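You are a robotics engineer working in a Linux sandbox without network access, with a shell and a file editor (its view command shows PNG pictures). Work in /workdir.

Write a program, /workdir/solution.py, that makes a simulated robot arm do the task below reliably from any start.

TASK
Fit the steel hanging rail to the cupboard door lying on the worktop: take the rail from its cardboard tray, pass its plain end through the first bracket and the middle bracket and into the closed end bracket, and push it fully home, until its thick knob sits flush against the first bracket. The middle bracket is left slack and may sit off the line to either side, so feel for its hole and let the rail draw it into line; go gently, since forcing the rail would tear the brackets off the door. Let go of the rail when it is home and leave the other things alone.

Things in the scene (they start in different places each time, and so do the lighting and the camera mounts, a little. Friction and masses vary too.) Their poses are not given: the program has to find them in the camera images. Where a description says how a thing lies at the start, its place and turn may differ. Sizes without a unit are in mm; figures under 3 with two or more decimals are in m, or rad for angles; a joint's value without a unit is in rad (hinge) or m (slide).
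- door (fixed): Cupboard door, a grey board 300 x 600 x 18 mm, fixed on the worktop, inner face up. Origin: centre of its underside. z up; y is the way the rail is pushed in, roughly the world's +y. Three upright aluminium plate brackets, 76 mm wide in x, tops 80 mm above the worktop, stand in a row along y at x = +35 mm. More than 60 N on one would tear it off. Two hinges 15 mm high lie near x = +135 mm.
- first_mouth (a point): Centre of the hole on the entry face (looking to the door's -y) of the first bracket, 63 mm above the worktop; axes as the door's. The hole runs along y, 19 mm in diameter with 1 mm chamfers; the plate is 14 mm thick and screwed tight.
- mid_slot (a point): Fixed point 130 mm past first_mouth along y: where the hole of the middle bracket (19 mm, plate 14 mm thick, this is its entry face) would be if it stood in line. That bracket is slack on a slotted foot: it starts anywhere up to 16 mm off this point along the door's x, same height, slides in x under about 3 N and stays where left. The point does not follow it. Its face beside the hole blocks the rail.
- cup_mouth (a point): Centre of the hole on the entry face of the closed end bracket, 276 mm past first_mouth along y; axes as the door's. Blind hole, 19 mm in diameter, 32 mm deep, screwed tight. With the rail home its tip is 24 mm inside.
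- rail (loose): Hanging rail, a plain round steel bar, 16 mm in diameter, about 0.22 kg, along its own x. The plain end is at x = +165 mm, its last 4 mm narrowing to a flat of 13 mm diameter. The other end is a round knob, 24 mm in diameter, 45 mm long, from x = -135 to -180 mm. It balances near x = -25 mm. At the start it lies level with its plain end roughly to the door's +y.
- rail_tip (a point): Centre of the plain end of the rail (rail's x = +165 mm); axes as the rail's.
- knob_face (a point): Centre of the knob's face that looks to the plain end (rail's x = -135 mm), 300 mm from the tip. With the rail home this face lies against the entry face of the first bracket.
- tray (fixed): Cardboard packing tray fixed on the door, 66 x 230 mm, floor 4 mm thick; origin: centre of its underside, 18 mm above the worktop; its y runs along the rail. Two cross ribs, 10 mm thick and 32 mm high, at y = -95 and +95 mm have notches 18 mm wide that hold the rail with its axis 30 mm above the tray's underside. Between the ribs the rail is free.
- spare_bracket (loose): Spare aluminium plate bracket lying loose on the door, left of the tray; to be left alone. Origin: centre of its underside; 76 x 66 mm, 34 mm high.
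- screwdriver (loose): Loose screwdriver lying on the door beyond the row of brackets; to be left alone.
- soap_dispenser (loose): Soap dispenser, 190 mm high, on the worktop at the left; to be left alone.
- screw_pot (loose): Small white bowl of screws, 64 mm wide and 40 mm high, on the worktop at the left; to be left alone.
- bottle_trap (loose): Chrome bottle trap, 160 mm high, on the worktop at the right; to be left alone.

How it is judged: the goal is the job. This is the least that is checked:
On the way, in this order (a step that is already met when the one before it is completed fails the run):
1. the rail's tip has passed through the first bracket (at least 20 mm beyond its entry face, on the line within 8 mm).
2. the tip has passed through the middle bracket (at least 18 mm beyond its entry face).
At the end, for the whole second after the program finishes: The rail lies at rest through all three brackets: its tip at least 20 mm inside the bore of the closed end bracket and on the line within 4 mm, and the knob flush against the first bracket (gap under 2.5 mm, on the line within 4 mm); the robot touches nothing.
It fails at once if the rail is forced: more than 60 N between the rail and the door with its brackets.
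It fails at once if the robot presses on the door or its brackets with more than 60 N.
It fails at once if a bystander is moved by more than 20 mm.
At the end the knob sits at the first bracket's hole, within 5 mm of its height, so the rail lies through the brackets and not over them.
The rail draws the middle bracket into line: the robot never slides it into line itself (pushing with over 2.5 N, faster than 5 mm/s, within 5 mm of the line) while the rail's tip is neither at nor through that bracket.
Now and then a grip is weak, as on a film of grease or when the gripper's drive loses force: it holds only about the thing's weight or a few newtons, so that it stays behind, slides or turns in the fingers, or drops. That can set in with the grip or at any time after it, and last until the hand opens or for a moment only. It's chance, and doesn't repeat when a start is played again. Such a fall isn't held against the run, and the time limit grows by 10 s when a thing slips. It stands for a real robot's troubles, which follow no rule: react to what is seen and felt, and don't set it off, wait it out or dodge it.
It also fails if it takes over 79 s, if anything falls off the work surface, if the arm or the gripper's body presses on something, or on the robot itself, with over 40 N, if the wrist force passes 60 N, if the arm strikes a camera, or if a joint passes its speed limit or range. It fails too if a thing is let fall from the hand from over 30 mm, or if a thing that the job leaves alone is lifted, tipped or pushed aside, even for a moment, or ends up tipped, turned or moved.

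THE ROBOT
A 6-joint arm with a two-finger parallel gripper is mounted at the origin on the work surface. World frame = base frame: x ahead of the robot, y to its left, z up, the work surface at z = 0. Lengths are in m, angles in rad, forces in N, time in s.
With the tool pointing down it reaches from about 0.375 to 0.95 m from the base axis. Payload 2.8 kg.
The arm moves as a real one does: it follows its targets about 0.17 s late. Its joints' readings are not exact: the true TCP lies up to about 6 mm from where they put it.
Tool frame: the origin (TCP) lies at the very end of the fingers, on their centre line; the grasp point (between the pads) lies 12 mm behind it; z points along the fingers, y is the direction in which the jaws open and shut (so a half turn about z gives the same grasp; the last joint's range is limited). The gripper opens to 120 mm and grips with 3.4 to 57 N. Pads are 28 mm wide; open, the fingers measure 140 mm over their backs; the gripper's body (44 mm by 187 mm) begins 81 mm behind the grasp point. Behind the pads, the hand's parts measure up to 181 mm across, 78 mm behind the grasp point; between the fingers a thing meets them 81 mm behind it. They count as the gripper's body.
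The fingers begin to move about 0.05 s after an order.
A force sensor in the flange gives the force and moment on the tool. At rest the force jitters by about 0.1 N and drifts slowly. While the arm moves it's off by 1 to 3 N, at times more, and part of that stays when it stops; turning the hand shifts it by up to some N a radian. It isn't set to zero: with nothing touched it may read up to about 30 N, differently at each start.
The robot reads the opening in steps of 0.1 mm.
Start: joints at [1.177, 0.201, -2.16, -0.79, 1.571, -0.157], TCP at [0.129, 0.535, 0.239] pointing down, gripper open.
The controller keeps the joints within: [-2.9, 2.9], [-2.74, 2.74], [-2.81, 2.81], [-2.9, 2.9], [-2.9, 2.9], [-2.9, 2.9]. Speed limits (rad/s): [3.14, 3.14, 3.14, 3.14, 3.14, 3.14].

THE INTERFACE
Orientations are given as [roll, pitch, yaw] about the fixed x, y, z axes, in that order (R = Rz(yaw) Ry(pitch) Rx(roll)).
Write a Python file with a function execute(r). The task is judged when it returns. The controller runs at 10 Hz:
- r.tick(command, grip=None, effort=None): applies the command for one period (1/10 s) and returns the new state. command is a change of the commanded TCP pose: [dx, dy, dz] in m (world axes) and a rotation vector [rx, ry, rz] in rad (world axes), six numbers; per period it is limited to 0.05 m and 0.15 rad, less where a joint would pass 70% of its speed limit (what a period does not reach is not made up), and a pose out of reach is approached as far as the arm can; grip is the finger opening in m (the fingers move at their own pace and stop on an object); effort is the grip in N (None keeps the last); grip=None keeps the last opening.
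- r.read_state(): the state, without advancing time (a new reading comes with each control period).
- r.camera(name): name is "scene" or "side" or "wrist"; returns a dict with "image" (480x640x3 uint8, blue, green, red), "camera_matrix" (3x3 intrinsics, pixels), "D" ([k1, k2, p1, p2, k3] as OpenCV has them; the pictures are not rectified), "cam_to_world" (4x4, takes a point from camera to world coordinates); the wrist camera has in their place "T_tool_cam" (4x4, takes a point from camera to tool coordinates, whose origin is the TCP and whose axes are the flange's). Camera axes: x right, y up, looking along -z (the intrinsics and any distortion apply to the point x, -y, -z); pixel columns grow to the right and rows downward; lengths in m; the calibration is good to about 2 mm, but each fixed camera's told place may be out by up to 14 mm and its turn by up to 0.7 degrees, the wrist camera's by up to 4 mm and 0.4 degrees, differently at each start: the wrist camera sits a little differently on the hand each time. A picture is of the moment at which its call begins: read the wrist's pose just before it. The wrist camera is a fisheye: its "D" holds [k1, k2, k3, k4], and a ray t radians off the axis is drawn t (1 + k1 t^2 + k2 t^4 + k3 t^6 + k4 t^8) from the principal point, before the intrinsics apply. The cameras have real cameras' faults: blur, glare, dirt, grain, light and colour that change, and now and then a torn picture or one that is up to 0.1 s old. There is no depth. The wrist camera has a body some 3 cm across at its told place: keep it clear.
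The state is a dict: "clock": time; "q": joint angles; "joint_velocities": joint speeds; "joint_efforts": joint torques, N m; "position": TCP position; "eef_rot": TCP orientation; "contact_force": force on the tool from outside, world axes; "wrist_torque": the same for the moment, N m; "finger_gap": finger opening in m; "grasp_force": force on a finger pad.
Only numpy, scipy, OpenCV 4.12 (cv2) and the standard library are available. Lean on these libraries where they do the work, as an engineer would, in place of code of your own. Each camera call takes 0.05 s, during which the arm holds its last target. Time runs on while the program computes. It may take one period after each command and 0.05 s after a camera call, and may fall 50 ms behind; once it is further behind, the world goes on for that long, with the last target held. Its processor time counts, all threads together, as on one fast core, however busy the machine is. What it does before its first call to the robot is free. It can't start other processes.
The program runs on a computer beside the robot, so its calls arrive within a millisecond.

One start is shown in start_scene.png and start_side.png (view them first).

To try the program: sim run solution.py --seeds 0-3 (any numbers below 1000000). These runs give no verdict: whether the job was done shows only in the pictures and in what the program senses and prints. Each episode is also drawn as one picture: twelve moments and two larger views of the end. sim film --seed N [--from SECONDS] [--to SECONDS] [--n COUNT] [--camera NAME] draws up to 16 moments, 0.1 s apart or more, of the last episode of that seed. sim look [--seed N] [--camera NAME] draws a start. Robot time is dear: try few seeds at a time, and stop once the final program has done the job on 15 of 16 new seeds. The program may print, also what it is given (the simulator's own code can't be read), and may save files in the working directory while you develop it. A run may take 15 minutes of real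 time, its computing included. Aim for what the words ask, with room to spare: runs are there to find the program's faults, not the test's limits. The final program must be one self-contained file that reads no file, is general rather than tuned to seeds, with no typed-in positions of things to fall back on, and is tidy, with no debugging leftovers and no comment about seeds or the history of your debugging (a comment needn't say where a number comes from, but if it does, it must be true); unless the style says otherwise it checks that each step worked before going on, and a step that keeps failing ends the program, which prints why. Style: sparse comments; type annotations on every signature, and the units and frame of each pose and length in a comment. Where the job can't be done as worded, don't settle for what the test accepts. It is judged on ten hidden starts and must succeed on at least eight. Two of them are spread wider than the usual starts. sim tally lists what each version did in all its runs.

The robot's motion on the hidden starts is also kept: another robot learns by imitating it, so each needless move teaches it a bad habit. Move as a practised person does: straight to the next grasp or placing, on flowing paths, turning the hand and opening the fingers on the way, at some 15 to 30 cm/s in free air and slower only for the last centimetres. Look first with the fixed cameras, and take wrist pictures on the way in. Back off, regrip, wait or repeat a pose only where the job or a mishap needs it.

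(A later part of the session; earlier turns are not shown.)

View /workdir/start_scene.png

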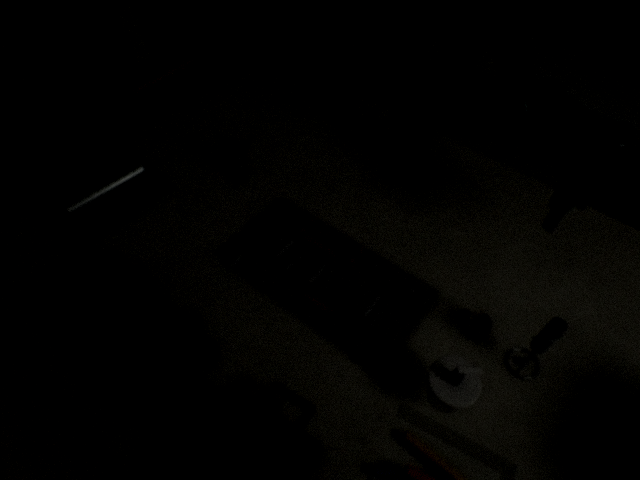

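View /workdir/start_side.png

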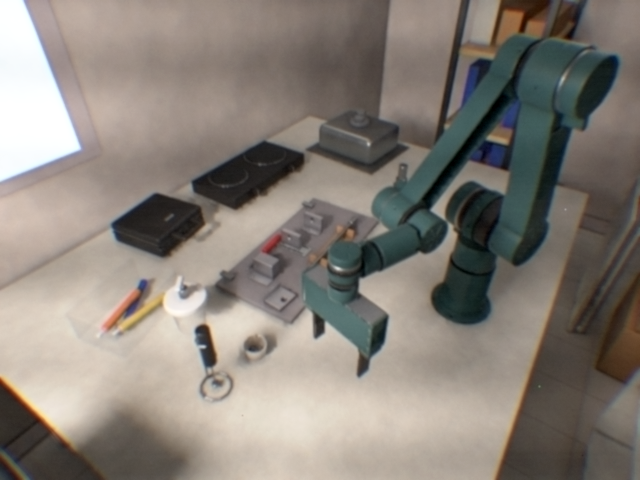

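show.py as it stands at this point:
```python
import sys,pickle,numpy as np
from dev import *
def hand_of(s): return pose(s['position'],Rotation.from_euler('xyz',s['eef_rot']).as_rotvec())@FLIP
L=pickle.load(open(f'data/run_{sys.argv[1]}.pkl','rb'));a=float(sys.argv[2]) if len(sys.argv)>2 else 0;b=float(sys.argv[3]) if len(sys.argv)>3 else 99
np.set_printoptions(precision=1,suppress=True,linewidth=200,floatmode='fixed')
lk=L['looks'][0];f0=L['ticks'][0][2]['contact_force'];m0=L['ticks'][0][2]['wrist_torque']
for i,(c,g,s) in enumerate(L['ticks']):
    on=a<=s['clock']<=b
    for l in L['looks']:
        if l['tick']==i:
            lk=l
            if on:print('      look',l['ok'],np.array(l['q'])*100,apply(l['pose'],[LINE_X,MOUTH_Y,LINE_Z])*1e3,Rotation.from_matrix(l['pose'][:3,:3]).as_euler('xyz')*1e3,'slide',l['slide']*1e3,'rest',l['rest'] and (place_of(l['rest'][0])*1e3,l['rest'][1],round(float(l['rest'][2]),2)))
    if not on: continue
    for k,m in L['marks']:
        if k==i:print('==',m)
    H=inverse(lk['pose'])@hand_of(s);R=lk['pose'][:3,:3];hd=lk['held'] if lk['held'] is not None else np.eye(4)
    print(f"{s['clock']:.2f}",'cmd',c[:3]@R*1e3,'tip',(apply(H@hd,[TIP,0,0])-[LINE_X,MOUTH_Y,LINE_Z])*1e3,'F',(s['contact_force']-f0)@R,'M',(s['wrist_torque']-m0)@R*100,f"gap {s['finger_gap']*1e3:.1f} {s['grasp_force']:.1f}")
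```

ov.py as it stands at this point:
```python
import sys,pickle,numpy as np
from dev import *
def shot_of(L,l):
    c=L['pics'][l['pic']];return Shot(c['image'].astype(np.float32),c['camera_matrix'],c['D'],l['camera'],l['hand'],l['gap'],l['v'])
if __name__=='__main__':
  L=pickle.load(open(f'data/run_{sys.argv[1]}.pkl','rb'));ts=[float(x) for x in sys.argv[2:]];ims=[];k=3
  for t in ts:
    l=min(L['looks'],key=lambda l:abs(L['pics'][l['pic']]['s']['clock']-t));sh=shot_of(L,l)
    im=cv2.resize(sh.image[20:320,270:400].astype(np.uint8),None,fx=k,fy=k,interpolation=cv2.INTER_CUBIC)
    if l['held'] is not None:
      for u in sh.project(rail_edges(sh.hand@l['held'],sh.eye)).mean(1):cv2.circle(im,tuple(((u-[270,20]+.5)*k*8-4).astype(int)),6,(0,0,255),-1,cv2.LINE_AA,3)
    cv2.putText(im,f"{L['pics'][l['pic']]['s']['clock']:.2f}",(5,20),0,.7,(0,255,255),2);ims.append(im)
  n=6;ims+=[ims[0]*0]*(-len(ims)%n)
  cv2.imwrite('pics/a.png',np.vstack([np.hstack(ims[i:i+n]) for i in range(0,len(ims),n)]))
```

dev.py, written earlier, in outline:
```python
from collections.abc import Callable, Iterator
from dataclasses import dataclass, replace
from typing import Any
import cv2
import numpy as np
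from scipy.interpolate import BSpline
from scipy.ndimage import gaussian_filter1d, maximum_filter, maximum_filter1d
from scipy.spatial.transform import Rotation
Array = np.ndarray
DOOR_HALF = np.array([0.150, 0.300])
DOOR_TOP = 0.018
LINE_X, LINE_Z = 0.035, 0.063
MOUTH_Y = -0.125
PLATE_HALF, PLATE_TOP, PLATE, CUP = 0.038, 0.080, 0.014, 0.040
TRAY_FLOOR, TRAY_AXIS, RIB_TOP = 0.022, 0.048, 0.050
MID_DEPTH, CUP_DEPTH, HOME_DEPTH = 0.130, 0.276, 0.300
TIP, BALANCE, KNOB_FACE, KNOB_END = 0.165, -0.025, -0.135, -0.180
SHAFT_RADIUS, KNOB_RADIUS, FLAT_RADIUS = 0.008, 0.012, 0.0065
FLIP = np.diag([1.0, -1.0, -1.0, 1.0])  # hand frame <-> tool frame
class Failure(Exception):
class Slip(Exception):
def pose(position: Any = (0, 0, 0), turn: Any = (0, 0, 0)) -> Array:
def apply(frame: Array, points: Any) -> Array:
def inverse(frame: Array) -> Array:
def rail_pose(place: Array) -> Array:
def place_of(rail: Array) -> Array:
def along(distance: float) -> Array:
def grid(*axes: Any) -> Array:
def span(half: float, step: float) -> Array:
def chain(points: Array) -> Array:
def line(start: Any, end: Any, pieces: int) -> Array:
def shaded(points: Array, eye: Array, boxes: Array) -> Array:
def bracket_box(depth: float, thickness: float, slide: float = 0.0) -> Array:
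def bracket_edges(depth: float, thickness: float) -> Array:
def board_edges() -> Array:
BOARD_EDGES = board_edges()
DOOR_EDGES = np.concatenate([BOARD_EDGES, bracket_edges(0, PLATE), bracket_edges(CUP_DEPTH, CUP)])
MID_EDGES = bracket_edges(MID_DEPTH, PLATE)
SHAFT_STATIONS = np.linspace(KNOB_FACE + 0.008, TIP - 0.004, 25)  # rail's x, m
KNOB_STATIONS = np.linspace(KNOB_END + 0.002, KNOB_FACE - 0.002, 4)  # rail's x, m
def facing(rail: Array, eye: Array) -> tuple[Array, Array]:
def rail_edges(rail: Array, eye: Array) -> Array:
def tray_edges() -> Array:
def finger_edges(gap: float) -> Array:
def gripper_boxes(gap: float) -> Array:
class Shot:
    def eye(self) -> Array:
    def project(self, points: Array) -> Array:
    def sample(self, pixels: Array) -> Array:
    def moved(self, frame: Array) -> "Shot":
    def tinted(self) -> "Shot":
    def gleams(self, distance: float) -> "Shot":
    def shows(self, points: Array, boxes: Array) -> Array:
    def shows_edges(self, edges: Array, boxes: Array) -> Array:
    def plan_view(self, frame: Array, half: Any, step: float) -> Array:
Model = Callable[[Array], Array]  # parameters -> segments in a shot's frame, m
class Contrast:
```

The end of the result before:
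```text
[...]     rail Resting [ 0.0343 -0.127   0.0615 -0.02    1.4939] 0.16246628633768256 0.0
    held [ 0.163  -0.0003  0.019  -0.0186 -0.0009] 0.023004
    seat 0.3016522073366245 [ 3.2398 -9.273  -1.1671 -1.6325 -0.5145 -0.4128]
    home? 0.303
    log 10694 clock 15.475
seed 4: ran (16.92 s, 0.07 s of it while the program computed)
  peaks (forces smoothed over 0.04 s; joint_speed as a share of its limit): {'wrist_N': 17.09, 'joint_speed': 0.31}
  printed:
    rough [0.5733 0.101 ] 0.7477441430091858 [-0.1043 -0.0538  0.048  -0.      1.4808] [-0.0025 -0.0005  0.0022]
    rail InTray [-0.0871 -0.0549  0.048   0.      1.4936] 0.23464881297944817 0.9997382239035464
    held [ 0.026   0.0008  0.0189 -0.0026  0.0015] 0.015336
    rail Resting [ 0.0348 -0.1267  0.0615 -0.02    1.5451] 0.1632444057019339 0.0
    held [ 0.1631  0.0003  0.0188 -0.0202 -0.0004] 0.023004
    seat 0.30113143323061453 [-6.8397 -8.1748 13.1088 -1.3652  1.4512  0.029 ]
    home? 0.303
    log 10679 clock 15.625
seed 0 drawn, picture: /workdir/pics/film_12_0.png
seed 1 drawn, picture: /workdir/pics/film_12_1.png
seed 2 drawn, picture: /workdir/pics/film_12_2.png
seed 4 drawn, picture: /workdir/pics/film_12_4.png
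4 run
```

```bash
cd /workdir; python3 show.py 10526 3 11.5; python3 ov.py 10526 4.6 5.5 6.5 7 7.3 7.6 8 8.7 9.5 10.5 11.2 12
```

View /workdir/pics/a.png

```text
      look True [63.7 70.6  1.9] [569.4 -16.4  60.5] [ -12.6    5.7 -143.4] slide -2.2500000000000004 rest (array([ -84.7,    3.1,   48.0,    0.0, 1618.6]), 3, 0.97)
3.12 cmd [  3.4  -0.8 -24.2] tip [-135.5  266.5   60.6] F [-1.4  0.4 -1.0] M [ 0.4 12.0  0.0] gap 44.0 0.0
3.22 cmd [  2.0   0.0 -20.7] tip [-130.1  266.1   42.9] F [-0.9 -0.6  1.9] M [ 4.5  1.5 -1.2] gap 44.0 0.0
      look True [70.4 71.6  1.2] [570.7 -17.0  60.4] [ -13.6    6.1 -143.3] slide -2.2500000000000004 rest (array([ -84.1,    3.4,   48.0,    0.0, 1618.9]), 4, 0.97)
3.37 cmd [  1.2   0.4 -15.6] tip [-129.9  265.5   14.5] F [-1.9 -1.2 -0.3] M [ 1.7  9.3 -0.2] gap 44.0 0.0
3.47 cmd [  0.9   0.6 -12.0] tip [-127.2  266.0    2.1] F [-1.7  1.2  0.8] M [10.0  6.1 -0.5] gap 44.0 0.0
      look True [73.0 72.1  0.9] [571.5 -16.8  60.3] [ -13.6    5.7 -143.3] slide -3.0 rest (array([ -84.0,    3.6,   48.0,    0.0, 1625.3]), 5, 0.98)
3.62 cmd [ 0.9  1.0 -4.9] tip [-127.6  265.8  -15.2] F [-1.7 -0.1 -1.5] M [2.8 8.0 0.1] gap 44.0 0.0
3.72 cmd [ 1.1  1.2 -5.4] tip [-125.1  265.9  -20.9] F [-1.3  0.4  0.0] M [ 5.0  2.3 -1.8] gap 44.0 0.0
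      look True [73.2 70.8  1.0] [571.9 -16.6  60.3] [ -12.9    6.0 -143.2] slide -3.5 rest (array([ -84.1,    3.8,   48.0,    0.0, 1626.1]), 6, 0.98)
== close
3.87 cmd [-0.4  0.1 -0.2] tip [-124.1  265.7  -29.6] F [-0.9  0.2 -0.2] M [2.8 4.2 0.2] gap 44.0 0.0
3.97 cmd [-0.4  0.5  0.0] tip [-124.6  266.8  -31.4] F [-1.5  0.6  0.0] M [ 6.5  5.6 -1.7] gap 44.0 0.0
4.07 cmd [0.0 0.0 0.0] tip [-125.4  267.8  -31.9] F [-1.4  1.1  1.1] M [ 9.5  5.8 -1.5] gap 37.8 0.0
4.17 cmd [0.0 0.0 0.0] tip [-126.0  268.4  -32.2] F [-1.6  0.6  0.6] M [ 6.5 10.2 -1.9] gap 15.3 35.1
4.27 cmd [0.0 0.0 0.0] tip [-126.0  268.4  -32.4] F [-1.3 -0.2  1.7] M [-13.4  12.9  -1.4] gap 15.3 35.0
      look True [76.1 70.0  0.0] [572.2 -16.6  60.1] [ -11.8    6.5 -142.9] slide -4.25 rest (array([ -83.6,    3.8,   48.0,    0.0, 1625.2]), 7, 0.99)
== carry
4.42 cmd [-0.2 -0.2  3.3] tip [-126.4  268.5  -32.6] F [-1.1 -0.3  1.7] M [-17.1   5.6  -2.5] gap 15.3 35.0
4.52 cmd [-0.1 -2.3  8.3] tip [-126.6  268.7  -32.2] F [-0.6  0.7 -2.7] M [10.4 -2.5 -1.9] gap 15.3 35.0
4.62 cmd [ 0.2 -7.0  7.3] tip [-126.0  269.0  -26.5] F [-1.1  0.4 -2.8] M [10.8  1.1  0.6] gap 15.3 35.0
      look True [69.1 64.8  1.1] [572.4 -16.5  59.8] [ -10.8    7.1 -142.9] slide -4.75 rest None
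4.77 cmd [  0.4 -12.9   3.4] tip [-127.7  288.5    2.3] F [-1.6  1.0 -2.1] M [21.7  2.7 -0.4] gap 15.3 35.0
4.87 cmd [  1.1 -19.2   0.2] tip [-127.8  278.6    5.6] F [-1.0  1.3 -1.7] M [17.5  8.7  0.7] gap 15.3 35.0
4.97 cmd [  2.0 -24.0  -0.1] tip [-127.0  262.4    6.5] F [-0.8  1.5 -1.1] M [12.5  4.0 -0.6] gap 15.3 35.0
      look True [68.3 69.7  0.9] [572.0 -16.5  59.1] [ -11.0    7.5 -142.8] slide -4.0 rest None
5.12 cmd [  2.3 -25.2  -0.3] tip [-125.1  235.3    6.3] F [-2.5  2.3 -2.5] M [24.5  5.0 -0.2] gap 15.3 35.0
5.22 cmd [  2.6 -25.6  -0.2] tip [-122.4  216.0    6.4] F [ 0.6  0.5 -1.4] M [12.5  1.4 -2.0] gap 15.3 35.0
5.32 cmd [  2.6 -25.1  -0.2] tip [-118.9  192.7    6.4] F [-0.4  1.1 -4.1] M [ 8.7 -0.1 -1.6] gap 15.3 35.0
      look True [63.0 64.2  0.4] [571.8 -16.5  58.3] [ -11.3    8.8 -143.4] slide -3.5 rest None
5.47 cmd [  2.6 -25.3  -0.3] tip [-113.5  160.8    7.5] F [-1.6  2.2 -1.6] M [20.8  0.5 -0.9] gap 15.3 35.0
5.57 cmd [  2.9 -25.6  -0.4] tip [-111.6  140.9    7.3] F [-1.3  0.2 -1.1] M [11.9  0.2 -1.5] gap 15.3 35.0
5.67 cmd [  3.3 -25.0  -0.3] tip [-109.9  117.9    7.1] F [ 0.1  1.8 -1.1] M [11.8  7.8 -1.7] gap 15.3 35.0
      look True [66.6 62.6  0.5] [571.1 -16.4  58.1] [ -10.1    9.9 -144.1] slide -3.5 rest None
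5.82 cmd [  3.8 -25.2  -0.5] tip [-102.1   85.5    8.0] F [-0.6  1.7 -1.5] M [19.7  2.6 -0.8] gap 15.3 35.0
5.92 cmd [  4.7 -25.3  -0.7] tip [-98.9  65.6   7.9] F [-0.0  0.4 -1.3] M [ 9.1  6.6 -0.9] gap 15.3 35.0
6.02 cmd [  5.8 -21.4  -0.9] tip [-92.9  42.2   8.4] F [-1.3  1.4 -1.0] M [ 5.8  5.5 -2.3] gap 15.3 35.0
      look True [51.7 57.6 -0.1] [570.9 -16.7  57.1] [  -8.3   10.1 -144.7] slide -3.0 rest None
6.17 cmd [  8.1 -16.1  -1.6] tip [-84.7  13.1   8.4] F [-1.5  0.5 -0.5] M [ 6.2  5.2 -0.9] gap 15.3 35.0
6.27 cmd [ 12.0 -12.0  -1.5] tip [-78.8  -1.1   6.1] F [-2.8 -0.2 -2.4] M [ 4.3 12.2 -2.1] gap 15.3 35.0
6.37 cmd [16.3 -7.3 -1.2] tip [-68.8 -14.2   4.4] F [-1.7 -0.1 -2.1] M [ 3.5  6.8 -1.2] gap 15.3 35.0
      look True [67.4 64.1 -0.1] [571.4 -15.5  56.7] [  -7.5   11.7 -144.6] slide -3.2500000000000004 rest None
6.52 cmd [18.7 -2.4 -1.2] tip [-51.0 -28.2   3.1] F [-2.6 -0.9 -2.1] M [-0.9 10.0 -1.3] gap 15.3 35.0
6.62 cmd [14.7  1.6 -0.9] tip [-39.1 -33.4   1.6] F [-2.1  0.8 -2.1] M [ 0.9 10.8  0.5] gap 15.3 35.0
6.72 cmd [ 8.8  5.8 -0.4] tip [-23.6 -35.4   1.1] F [ 0.3 -0.0 -1.2] M [ 4.8 -4.1 -1.4] gap 15.3 35.0
      look True [67.7 66.6  0.5] [571.4 -14.8  57.6] [  -7.8   13.3 -144.4] slide -3.2500000000000004 rest None
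6.87 cmd [4.1 8.9 0.0] tip [ -8.8 -31.2  -0.8] F [-1.0  0.7 -1.2] M [ 4.5  2.4 -2.1] gap 15.3 35.0
6.97 cmd [1.2 6.3 0.1] tip [ -3.9 -24.1  -1.2] F [-0.9  0.1 -2.0] M [7.1 1.1 0.1] gap 15.3 35.0
== thread
7.07 cmd [0.2 7.2 0.2] tip [ -0.9 -16.5  -1.1] F [-1.1  0.2 -1.6] M [ 4.3  1.8 -0.9] gap 15.3 35.0
      look True [59.9 67.9 -0.1] [570.6 -14.5  58.1] [  -8.0   13.1 -143.5] slide -3.5 rest None
7.22 cmd [-0.1  4.6  0.3] tip [ 1.6 -7.2 -1.6] F [-0.9  1.4 -2.4] M [10.0  2.5 -0.5] gap 15.3 35.0
7.32 cmd [-0.4  3.1  0.3] tip [ 2.6 -3.3 -1.6] F [-0.2  0.3 -2.1] M [ 6.8  1.0 -1.2] gap 15.3 35.0
7.42 cmd [-0.5  2.8  0.3] tip [ 3.4  0.0 -1.6] F [-1.2  0.0 -2.1] M [ 3.2  0.9 -0.3] gap 15.3 35.0
      look True [64.5 71.6 -1.4] [570.5 -14.7  58.0] [  -7.5   12.8 -142.9] slide -3.5 rest None
7.57 cmd [-0.6  5.2  0.2] tip [ 2.5  1.1 -3.5] F [ 0.5 -8.9 -1.3] M [-167.3  -11.8  -19.4] gap 15.3 35.0
== blocked
7.67 cmd [ 1.5 -9.4 -1.8] tip [ 0.6  8.9 -2.3] F [-1.2  5.0 -3.2] M [62.0  0.3 -0.1] gap 15.3 35.0
7.77 cmd [-0.1 -4.2  0.7] tip [ 1.1  6.8 -2.3] F [-0.4 -0.4 -0.9] M [-5.2  2.8  4.1] gap 15.3 35.0
7.87 cmd [-0.1 -3.0  0.4] tip [-0.7  5.3 -2.7] F [-0.3  1.5 -1.3] M [22.2  1.1 -5.9] gap 15.3 35.0
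      look True [63.4 71.3  1.6] [570.5 -15.2  57.8] [  -7.1   12.7 -142.5] slide -3.75 rest None
8.02 cmd [-0.5 -1.4  1.3] tip [-0.6 -0.5 -2.2] F [-0.9  0.8 -2.1] M [ 8.2  4.4 -3.0] gap 15.3 35.0
8.12 cmd [-0.2 -1.1  0.9] tip [ 0.2 -4.5 -0.7] F [-1.2  1.3 -2.1] M [ 3.7  5.6 -3.0] gap 15.3 35.0
8.22 cmd [0.2 3.0 0.0] tip [ 2.1 -7.0  3.1] F [-1.2  0.6 -0.9] M [ 0.1  0.4 -0.1] gap 15.3 35.0
      look True [64.7 70.8  0.1] [570.5 -15.1  58.0] [  -6.9   12.7 -142.3] slide -3.75 rest None
8.37 cmd [-0.3  3.5 -0.3] tip [ 2.0 -5.7  0.7] F [-0.9  0.2 -1.7] M [ 5.5  4.2 -1.0] gap 15.3 35.0
8.47 cmd [-0.4  3.5 -0.3] tip [ 2.3 -5.4  1.3] F [-1.1  0.5 -1.4] M [4.4 3.6 1.1] gap 15.3 35.0
8.57 cmd [-0.4  3.8 -0.4] tip [ 3.2 -3.2  1.6] F [-0.3  0.3 -2.0] M [-0.0  4.8  0.0] gap 15.3 35.0
      look True [56.0 67.2 -0.7] [570.4 -15.0  57.9] [  -6.6   12.6 -142.0] slide -3.75 rest None
8.72 cmd [-0.5  6.2 -0.5] tip [3.8 1.2 1.4] F [-0.2 -4.9 -1.0] M [-91.6  -0.4  -5.8] gap 15.3 35.0
8.82 cmd [ 0.0 10.1 -0.0] tip [ 3.1  1.4 -0.8] F [ -0.5 -16.7  -2.0] M [-313.5   -6.2  -21.3] gap 15.3 35.0
== blocked
8.92 cmd [  1.7 -20.8   2.7] tip [ 2.9  1.4 -2.9] F [ -0.7 -27.6  -0.7] M [-512.4   -3.4  -21.6] gap 15.3 35.0
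9.02 cmd [-0.2 -0.9 -0.7] tip [ 2.6  1.3 -0.7] F [  0.0 -19.0  -0.8] M [-352.1  -17.0  -29.9] gap 15.3 35.1
9.12 cmd [-0.1 -0.4 -0.6] tip [1.2 1.4 1.0] F [  1.2 -10.6  -2.1] M [-195.3  -38.6  -48.8] gap 15.3 35.2
      look True [63.9 70.7  0.0] [570.3 -15.1  57.9] [  -6.3   12.5 -141.8] slide -3.75 rest None
      look True [68.3 68.9  0.2] [570.2 -15.2  57.9] [  -6.1   12.4 -141.7] slide -3.75 rest None
9.32 cmd [-0.2 -0.7 -0.7] tip [-0.0  1.5  2.5] F [ 0.6 -5.6 -1.6] M [-121.2  -20.7  -27.5] gap 15.3 35.0
9.42 cmd [-0.2 -1.4 -0.6] tip [-0.1  1.5  2.4] F [ 0.8 -5.5 -1.6] M [-120.9  -22.0  -28.0] gap 15.3 35.0
9.52 cmd [-0.2 -1.4 -0.7] tip [-0.4  1.4  2.0] F [-0.6 -1.0 -2.2] M [-24.3   0.1  -5.5] gap 15.3 35.0
      look True [72.8 71.0  0.0] [570.2 -15.2  57.9] [  -6.0   12.2 -141.6] slide -3.75 rest None
9.67 cmd [-0.2 -1.4 -0.6] tip [ 0.4 -3.0  6.6] F [-1.2 -0.6 -1.2] M [-0.7  6.2 -0.5] gap 15.3 35.0
9.77 cmd [-0.1  2.3 -0.3] tip [ 0.7 -4.4  3.6] F [-1.2  0.2 -1.5] M [ 1.0  3.7 -0.6] gap 15.3 35.0
9.87 cmd [-0.2  3.0 -0.1] tip [ 1.2 -3.5  1.7] F [-0.8  0.5 -2.0] M [9.7 2.3 0.7] gap 15.3 35.0
      look True [68.9 72.7 -0.0] [570.2 -15.2  57.9] [  -6.1   12.2 -141.4] slide -3.75 rest None
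10.02 cmd [-0.3  2.7 -0.0] tip [ 1.9 -0.5  0.8] F [-1.4  0.1 -2.0] M [7.8 2.4 1.7] gap 15.3 35.0
10.12 cmd [-0.4  3.7 -0.0] tip [ 1.0  0.8 -0.7] F [ 0.2 -2.3 -1.5] M [-42.7  -1.2  -7.1] gap 15.3 35.0
10.22 cmd [-0.2  8.2  0.1] tip [ 1.1  1.2 -2.0] F [-0.6 -9.9 -0.7] M [-171.5   -3.4   -5.1] gap 15.3 35.0
== blocked
10.32 cmd [  0.6 -14.2   0.0] tip [ 1.0  1.5 -3.8] F [ -0.4 -18.3   0.7] M [-320.2    0.6   -5.9] gap 15.3 35.0
10.42 cmd [-0.1 -2.1 -0.1] tip [ 0.7  1.5 -3.5] F [ -0.5 -14.2   0.4] M [-254.2   -2.3  -15.7] gap 15.3 35.0
      look True [67.4 72.6 -0.1] [570.1 -15.4  58.1] [  -6.1   12.2 -141.3] slide -3.75 rest None
10.57 cmd [-0.0 -1.5  0.1] tip [-0.2  1.2 -1.9] F [ 0.4 -5.4 -1.3] M [-91.1 -18.8 -20.1] gap 15.3 35.0
      look True [70.7 72.8 -0.5] [570.3 -15.4  58.1] [  -6.1   12.2 -141.1] slide -3.5 rest None
10.72 cmd [-0.0 -0.6  0.1] tip [-1.8  0.9 -1.2] F [ 0.3 -3.1 -0.2] M [-63.2 -12.5 -15.4] gap 15.3 35.0
10.82 cmd [ 0.2 -1.3  0.3] tip [-1.6  0.8 -0.1] F [-0.9 -0.5 -1.6] M [-11.5   2.7   0.0] gap 15.3 35.0
10.92 cmd [ 0.3 -1.4  0.6] tip [-0.4 -0.9  1.1] F [-0.0  1.0 -2.0] M [ 8.0  2.5 -1.0] gap 15.3 35.0
      look True [67.2 70.8  0.1] [570.3 -15.4  58.0] [  -6.0   12.2 -141.1] slide -3.5 rest None
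11.07 cmd [0.4 1.6 0.6] tip [-2.2 -3.7 -2.0] F [-0.3  0.9 -2.3] M [ 2.0  1.7 -1.5] gap 15.3 35.0
11.17 cmd [0.2 2.9 0.7] tip [-1.2 -3.6 -1.1] F [-1.7  1.4 -2.9] M [ 8.1  3.7 -0.9] gap 15.3 35.0
11.27 cmd [0.2 2.7 0.5] tip [ 0.7 -4.2  0.5] F [-1.4  0.5 -2.1] M [ 1.7  4.6 -0.3] gap 15.3 35.0
      look True [66.1 70.1 -0.4] [570.3 -15.3  58.0] [  -5.9   12.2 -141.0] slide -3.2500000000000004 rest None
11.42 cmd [0.0 3.5 0.1] tip [ 2.5 -1.2  2.1] F [-0.7 -0.3 -2.8] M [ 3.2  2.3 -2.1] gap 15.3 35.0
```

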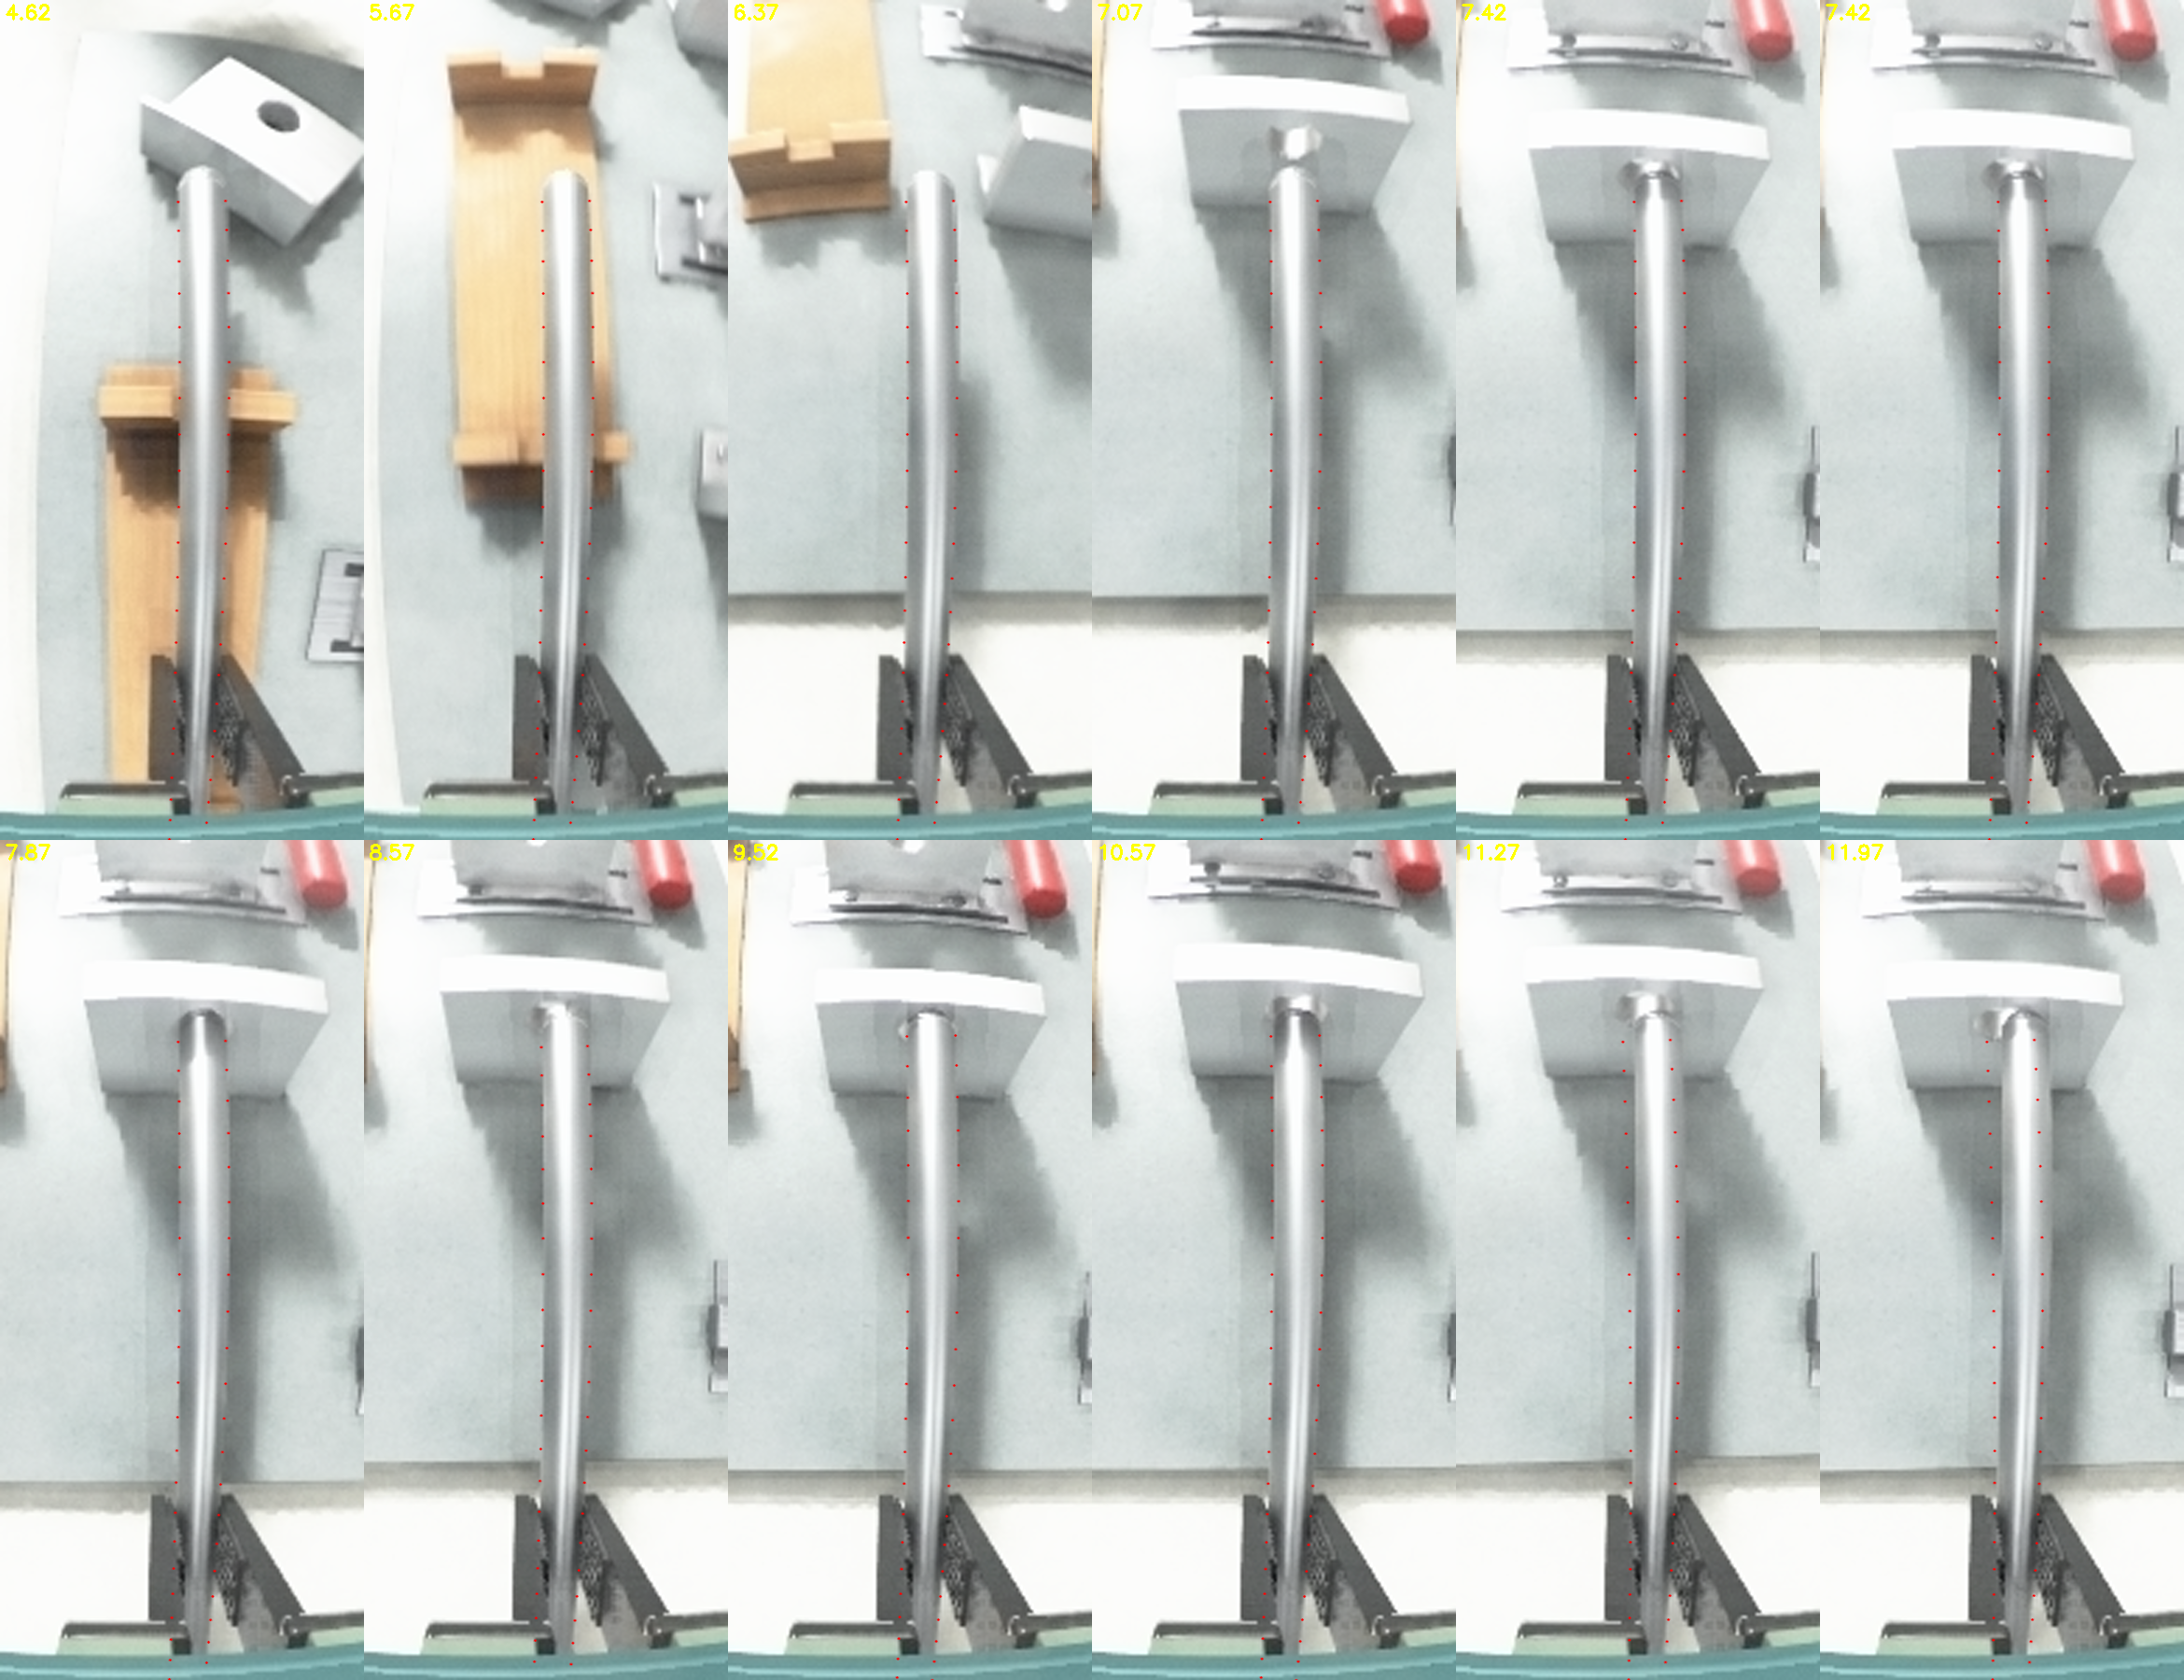

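```bash
cd /workdir; cat > raw.py <<'E'
import sys,pickle,numpy as np
from dev import *
def hand_of(s): return pose(s['position'],Rotation.from_euler('xyz',s['eef_rot']).as_rotvec())@FLIP
np.set_printoptions(precision=1,suppress=True,linewidth=200,floatmode='fixed')
L=pickle.load(open(f'data/run_{sys.argv[1]}.pkl','rb'))
T=pose((.129,.535,.239),(0,0,1.334));ts=[0];P=[np.zeros(6)]
for i,(c,g,s) in enumerate(L['ticks']):
    T[:3,:3]=pose(turn=c[3:])[:3,:3]@T[:3,:3];T[:3,3]+=c[:3];ts+=[s['clock']-.1+1e-6,s['clock']];P+=[P[-1],P[-1]+c]
    A=np.array(P);beh=A[-1]-[np.interp(s['clock']-.165,ts,k) for k in A.T]
    e=beh-difference(hand_of(s),T);R=T[:3,:3]
    if float(sys.argv[2])<s['clock']<float(sys.argv[3]):print(f"{s['clock']:.2f}",c[:3]@R*1e3,'err',e[:3]@R*1e3,e[3:]@R*1e3,'tip',(e[:3]+np.cross(e[3:],R[:,0]*.19))@R*1e3)
E
python3 raw.py 10526 0 7.6; python3 show.py 10679 12.3 15.5
```

```text
0.32 [-3.7 -4.6  0.1] err [-4.8  0.6 -4.4] [ 1.8 11.2 -0.0] tip [-4.8  0.6 -6.6]
0.42 [-3.7 -4.5  0.1] err [-3.0  0.6 -1.9] [1.1 6.1 2.4] tip [-3.0  1.0 -3.0]
0.52 [ -8.7 -10.3  -0.1] err [-2.1  0.6 -1.2] [1.1 4.2 2.7] tip [-2.1  1.1 -2.0]
0.62 [-12.8 -15.1   0.0] err [-2.9 -1.3 -1.1] [0.9 2.9 2.9] tip [-2.9 -0.8 -1.6]
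0.72 [-16.1 -18.9   0.1] err [-3.0 -2.3 -0.8] [0.8 2.0 2.5] tip [-3.0 -1.8 -1.2]
0.82 [-19.2 -22.2   0.1] err [-3.0 -2.6 -0.6] [0.9 1.8 2.3] tip [-3.0 -2.2 -0.9]
0.92 [-19.8 -22.5   0.0] err [-2.7 -2.7 -0.4] [0.7 1.4 1.9] tip [-2.7 -2.4 -0.7]
1.02 [-20.0 -22.4  -0.1] err [-2.1 -2.2 -0.3] [0.6 1.1 1.3] tip [-2.1 -2.0 -0.5]
1.12 [-20.2 -22.3  -0.2] err [-1.8 -2.0 -0.1] [0.5 0.7 0.9] tip [-1.8 -1.8 -0.2]
1.22 [-20.4 -22.1  -0.4] err [-1.7 -1.9 -0.0] [0.3 0.3 0.8] tip [-1.7 -1.8 -0.1]
1.32 [-20.6 -22.0  -0.6] err [-1.6 -1.9  0.1] [0.1 0.0 0.7] tip [-1.6 -1.7  0.1]
1.42 [-20.7 -21.8  -0.8] err [-1.5 -1.8  0.1] [-0.2 -0.1  0.7] tip [-1.5 -1.7  0.1]
1.52 [-20.9 -21.7  -1.0] err [-1.4 -1.7  0.1] [-0.5 -0.3  0.7] tip [-1.4 -1.6  0.2]
1.67 [-25.7 -23.5  -1.7] err [2.6 3.1 0.3] [-0.2 -0.5 -2.5] tip [2.6 2.6 0.4]
1.82 [-24.9 -23.4  -1.7] err [2.3 2.5 0.3] [ 0.1 -0.9 -0.8] tip [2.3 2.3 0.5]
1.97 [-23.8 -22.7  -2.0] err [2.6 2.5 1.1] [-1.2 -2.7 -0.4] tip [2.6 2.4 1.6]
2.12 [-23.2 -22.1  -4.2] err [2.7 2.8 2.9] [-5.5 -5.8 -0.4] tip [2.7 2.8 4.0]
2.27 [-22.0 -20.9  -9.0] err [1.6 5.7 0.4] [-0.7 -3.1 -0.5] tip [1.6 5.6 1.0]
2.42 [-18.6 -17.9 -13.3] err [1.8 5.7 1.0] [-1.1 -3.0 -1.0] tip [1.8 5.5 1.6]
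2.57 [-15.4 -14.9 -17.5] err [1.7 5.5 1.5] [-0.8 -2.6 -1.2] tip [1.7 5.3 2.1]
2.72 [ -3.9 -11.9 -22.1] err [2.0 5.1 2.2] [-0.6 -2.0 -0.2] tip [2.0 5.0 2.5]
2.87 [ -3.6  -8.7 -26.8] err [0.7 4.4 3.0] [-0.6 -2.8 -3.8] tip [0.7 3.7 3.5]
2.97 [ -2.1  -5.7 -27.8] err [-0.4 -0.4 -1.5] [-6.5 -2.9 -1.9] tip [-0.4 -0.7 -0.9]
3.12 [ -1.0  -3.3 -24.2] err [-0.1  4.0  4.9] [ 2.8 -1.6 -1.9] tip [-0.1  3.6  5.2]
3.22 [ -0.1  -2.0 -20.7] err [-0.1  0.4 -0.4] [-3.2 -2.7 -1.0] tip [-0.1  0.2  0.2]
3.37 [  0.3  -1.2 -15.6] err [-0.4  2.7  4.7] [ 3.1 -1.7 -1.2] tip [-0.4  2.5  5.0]
3.47 [  0.6  -0.9 -12.0] err [-0.2  0.6  0.8] [-1.3 -2.0 -1.0] tip [-0.2  0.4  1.2]
3.62 [ 1.0 -0.9 -4.9] err [-0.9  1.7  3.8] [ 2.1 -1.9 -1.3] tip [-0.9  1.5  4.2]
3.72 [ 1.1 -1.1 -5.4] err [-1.3 -0.3  1.8] [-1.6 -1.2 -2.5] tip [-1.3 -0.8  2.0]
3.87 [ 0.2  0.4 -0.2] err [-2.9 -0.3  1.4] [ 0.1 -0.7 -5.9] tip [-2.9 -1.4  1.6]
3.97 [0.5 0.4 0.0] err [-2.0 -0.3  0.6] [-0.1 -0.6 -4.0] tip [-2.0 -1.0  0.7]
4.07 [0.0 0.0 0.0] err [-1.2 -0.3  0.2] [-0.5 -0.5 -2.2] tip [-1.2 -0.7  0.3]
4.17 [0.0 0.0 0.0] err [-0.9 -0.3 -0.1] [-0.4 -0.2 -1.3] tip [-0.9 -0.5 -0.0]
4.27 [0.0 0.0 0.0] err [-0.9 -0.3 -0.1] [-0.8  0.7 -0.8] tip [-0.9 -0.5 -0.3]
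4.42 [-0.2  0.2  3.3] err [-0.8 -0.3 -0.1] [-1.1  1.0 -0.5] tip [-0.8 -0.4 -0.3]
4.52 [-2.3  0.2  8.3] err [-0.4 -0.2 -1.1] [-0.3 -0.2 -0.1] tip [-0.4 -0.3 -1.1]
4.62 [-7.0  0.2  7.3] err [ 0.7 -1.7 -0.4] [-2.0 -0.1  4.0] tip [ 0.7 -1.0 -0.4]
4.77 [-12.9   0.3   3.3] err [ 2.6 -2.0 -1.0] [-5.3 -0.8  6.0] tip [ 2.6 -0.8 -0.9]
4.87 [-19.2  -0.1   0.1] err [-1.7 -1.1  0.0] [-3.3 -0.3  4.8] tip [-1.7 -0.2  0.1]
4.97 [-24.1  -0.9  -0.2] err [-2.9 -0.5 -1.3] [0.7 0.3 2.8] tip [-2.9  0.1 -1.3]
5.12 [-25.3  -1.2  -0.4] err [ 3.0  1.5 -2.4] [ 8.4 -0.6  1.6] tip [ 3.0  1.8 -2.3]
5.22 [-25.7  -1.7  -0.2] err [-4.0  0.8 -2.2] [ 7.7 -0.6  1.0] tip [-4.0  1.0 -2.1]
5.32 [-25.2  -1.9  -0.2] err [-2.0  0.6 -1.9] [ 7.3 -1.2  1.1] tip [-2.0  0.9 -1.7]
5.47 [-25.4  -2.0  -0.4] err [ 4.1  0.9 -1.5] [ 6.3 -2.3  1.1] tip [ 4.1  1.1 -1.0]
5.57 [-25.7  -2.4  -0.4] err [-3.2  1.2 -1.6] [ 7.0 -2.6  0.4] tip [-3.2  1.3 -1.1]
5.67 [-25.1  -3.0  -0.4] err [-0.8  3.3 -1.4] [ 7.4 -3.3  1.0] tip [-0.8  3.5 -0.8]
5.82 [-25.2  -3.6  -0.6] err [4.7 2.4 0.5] [ 0.8 -1.7  0.9] tip [4.7 2.5 0.8]
5.92 [-25.3  -4.6  -0.8] err [-2.7  1.6  0.6] [ 1.2 -1.5  0.5] tip [-2.7  1.7  0.9]
6.02 [-21.4  -5.8  -1.0] err [-0.9  0.6  1.8] [-1.8 -0.4  0.8] tip [-0.9  0.8  1.9]
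6.17 [-16.1  -8.1  -1.7] err [4.4 1.6 2.2] [-2.7  0.5  0.0] tip [4.4 1.6 2.1]
6.27 [-11.9 -12.0  -1.6] err [-0.9 -0.4  0.4] [ 0.4 -0.6  0.3] tip [-0.9 -0.4  0.5]
6.37 [ -7.2 -16.3  -1.3] err [ 0.6 -0.9  0.2] [ 0.7 -0.3 -0.2] tip [ 0.6 -0.9  0.2]
6.52 [ -2.4 -18.7  -1.2] err [1.9 2.7 0.7] [-0.4  0.7 -0.6] tip [1.9 2.6 0.5]
6.62 [  1.6 -14.7  -0.9] err [-1.4 -0.3 -0.6] [ 2.6 -0.5 -0.4] tip [-1.4 -0.3 -0.5]
6.72 [ 5.8 -8.8 -0.4] err [-2.4  2.0  0.0] [ 0.4  0.0 -2.8] tip [-2.4  1.5  0.0]
6.87 [ 8.9 -4.1  0.1] err [-3.5  4.4 -0.0] [ 0.7  0.6 -3.1] tip [-3.5  3.8 -0.1]
6.97 [ 6.3 -1.2  0.2] err [-0.4  2.0 -0.5] [ 1.6 -0.0 -1.9] tip [-0.4  1.6 -0.5]
7.07 [ 7.2 -0.2  0.2] err [-0.9  1.8 -0.5] [ 1.2  0.3 -0.6] tip [-0.9  1.6 -0.6]
7.22 [4.6 0.1 0.4] err [-1.5  0.6 -0.8] [0.9 0.5 0.7] tip [-1.5  0.7 -0.9]
7.32 [3.1 0.4 0.3] err [-0.3 -0.4 -0.8] [0.6 0.7 0.4] tip [-0.3 -0.3 -1.0]
7.42 [2.8 0.5 0.3] err [-1.1 -1.3 -1.1] [0.4 0.9 0.1] tip [-1.1 -1.3 -1.3]
7.57 [5.2 0.6 0.2] err [-4.8 -0.1 -2.2] [ 5.1  8.4 -3.9] tip [-4.8 -0.8 -3.8]
      look True [77.1 85.7  1.3] [589.1 -47.3  58.3] [  -4.8    8.9 -119.4] slide 4.500000000000001 rest None
12.38 cmd [ 1.0 11.2  0.9] tip [  5.8 178.5  -1.7] F [-1.9 -6.2  8.8] M [-93.1  57.2   9.6] gap 23.0 35.0
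12.47 cmd [ 1.1 10.5  0.7] tip [  5.4 187.7  -1.7] F [-2.1 -5.7  7.2] M [-79.3  57.7  -1.6] gap 23.0 35.0
12.57 cmd [ 0.8 10.6  0.5] tip [  4.5 198.2  -2.0] F [-2.2 -4.6  6.4] M [-68.8  54.7 -10.3] gap 23.0 35.0
      look True [71.9 82.6  0.4] [589.2 -47.4  58.5] [  -5.0    8.8 -119.2] slide 4.500000000000001 rest None
12.72 cmd [ 0.5 10.8  0.4] tip [  2.9 212.9  -2.5] F [-1.1 -3.3  5.9] M [-47.6  35.8 -18.8] gap 23.0 35.0
12.82 cmd [ 0.1 10.9  0.1] tip [  2.4 221.4  -2.9] F [-0.6 -3.5  5.6] M [-44.3  34.6 -23.1] gap 23.0 35.0
12.93 cmd [-0.0 10.9  0.0] tip [  1.9 231.5  -3.0] F [-1.6 -4.1  7.0] M [-41.4  35.3 -27.2] gap 23.0 35.0
      look True [67.9 86.1 -0.2] [589.8 -47.4  58.7] [  -4.7    8.9 -119.1] slide 4.0 rest None
13.07 cmd [ 0.2 10.8  0.1] tip [  0.9 245.5  -3.0] F [-0.7 -3.0  7.0] M [-44.5  35.6 -27.1] gap 23.0 35.0
13.18 cmd [0.1 8.2 0.0] tip [  1.1 253.6  -3.1] F [-0.8 -3.3  7.5] M [-48.2  45.4 -25.4] gap 23.0 35.0
13.28 cmd [0.1 4.1 0.0] tip [  0.9 262.0  -3.0] F [-1.8 -3.1  9.3] M [-53.0  51.4 -24.0] gap 23.0 35.0
      look True [61.7 83.7 -1.2] [590.1 -47.6  58.6] [  -4.8    8.9 -119.1] slide 3.5 rest None
13.43 cmd [0.2 2.9 0.0] tip [  0.4 269.9  -2.9] F [-1.9 -3.0  9.3] M [-52.6  59.2 -24.9] gap 23.0 35.0
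13.53 cmd [0.1 2.9 0.0] tip [  0.5 272.6  -2.9] F [-2.9 -4.5 10.2] M [-60.3  69.7 -23.1] gap 23.0 35.0
13.62 cmd [0.1 3.3 0.0] tip [  0.6 275.4  -3.0] F [-3.3 -3.6 10.3] M [-62.2  78.1 -21.2] gap 23.0 35.0
      look True [71.0 86.1 -2.4] [590.2 -48.4  58.6] [  -4.9    8.9 -119.1] slide 3.0 rest None
13.78 cmd [0.1 6.7 0.0] tip [  0.4 280.0  -3.1] F [-4.2 -5.1 11.2] M [-76.5  94.8 -11.5] gap 23.0 35.0
13.88 cmd [0.1 6.1 0.0] tip [  0.6 284.0  -3.4] F [-5.2 -5.1 12.1] M [-80.1 114.5  -7.9] gap 23.0 35.0
13.97 cmd [0.0 2.5 0.0] tip [  0.6 289.6  -3.3] F [-5.8 -4.3 14.4] M [-79.3 127.9  -8.2] gap 23.0 35.0
      look True [63.0 83.7 -0.9] [590.3 -48.5  58.8] [  -4.9    8.8 -119.1] slide 2.75 rest None
14.12 cmd [0.1 1.9 0.1] tip [  0.5 294.8  -3.5] F [-6.4 -4.6 14.5] M [-82.6 141.3  -6.6] gap 23.0 35.0
14.22 cmd [0.1 1.9 0.0] tip [  0.7 296.7  -3.4] F [-6.3 -4.8 14.7] M [-78.8 146.5  -6.1] gap 23.0 35.0
14.32 cmd [0.0 1.9 0.0] tip [  0.8 298.5  -3.4] F [-7.1 -5.2 14.5] M [-80.6 151.8  -6.3] gap 23.0 35.0
      look True [65.9 85.3 -1.8] [590.1 -49.0  58.8] [  -5.0    8.2 -119.1] slide 2.5 rest None
14.47 cmd [-0.0  1.8  0.0] tip [  1.1 301.1  -3.9] F [-6.1 -6.7 14.6] M [-110.3  143.2   -1.0] gap 23.0 35.0
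14.57 cmd [0.0 0.0 0.0] tip [  1.4 301.1  -5.0] F [-5.5 -8.8 13.6] M [-154.7  128.3    2.5] gap 23.0 35.0
14.68 cmd [ 1.0 -6.5 -0.5] tip [  0.4 304.6  -3.5] F [ 1.2 -1.7  0.8] M [-25.2  -6.8  -0.8] gap 29.3 0.0
== open
14.78 cmd [0.0 0.0 0.0] tip [  1.3 303.6  -2.6] F [ 2.6 -3.3  1.9] M [-22.8 -14.0  -0.6] gap 42.0 0.0
      look True [67.0 84.1  3.5] [590.4 -48.9  58.8] [  -4.8    8.1 -119.6] slide 2.5 rest (array([  35.0,   13.0,   61.7,   -0.0, 1570.8]), 1, 1.0)
14.93 cmd [-0.2  0.3  3.0] tip [ -0.4 140.0 -21.2] F [ 1.8 -0.6  1.0] M [-4.1 -6.1  0.0] gap 43.9 0.0
15.03 cmd [ 0.0 -0.5  8.4] tip [ -0.1 139.5 -19.0] F [ 1.5 -1.0 -0.7] M [-0.0 -1.6 -0.6] gap 44.0 0.0
15.12 cmd [ 0.0 -0.3 13.8] tip [  0.4 138.5 -12.4] F [ 1.8  0.4 -0.9] M [ 1.1 -3.9  0.0] gap 44.0 0.0
15.22 cmd [-0.0 -0.1 18.2] tip [  0.1 137.8  -1.5] F [ 1.2 -0.1 -0.8] M [ 3.0 -0.5 -0.6] gap 44.0 0.0
15.32 cmd [ 0.0 -0.1 15.2] tip [  0.8 137.3  14.3] F [ 2.0 -0.3 -0.6] M [-1.3  0.2 -0.7] gap 44.0 0.0
15.43 cmd [-0.1 -0.0 10.6] tip [  1.3 137.2  30.4] F [0.9 0.4 1.4] M [ 0.1 -0.0 -1.2] gap 44.0 0.0
```

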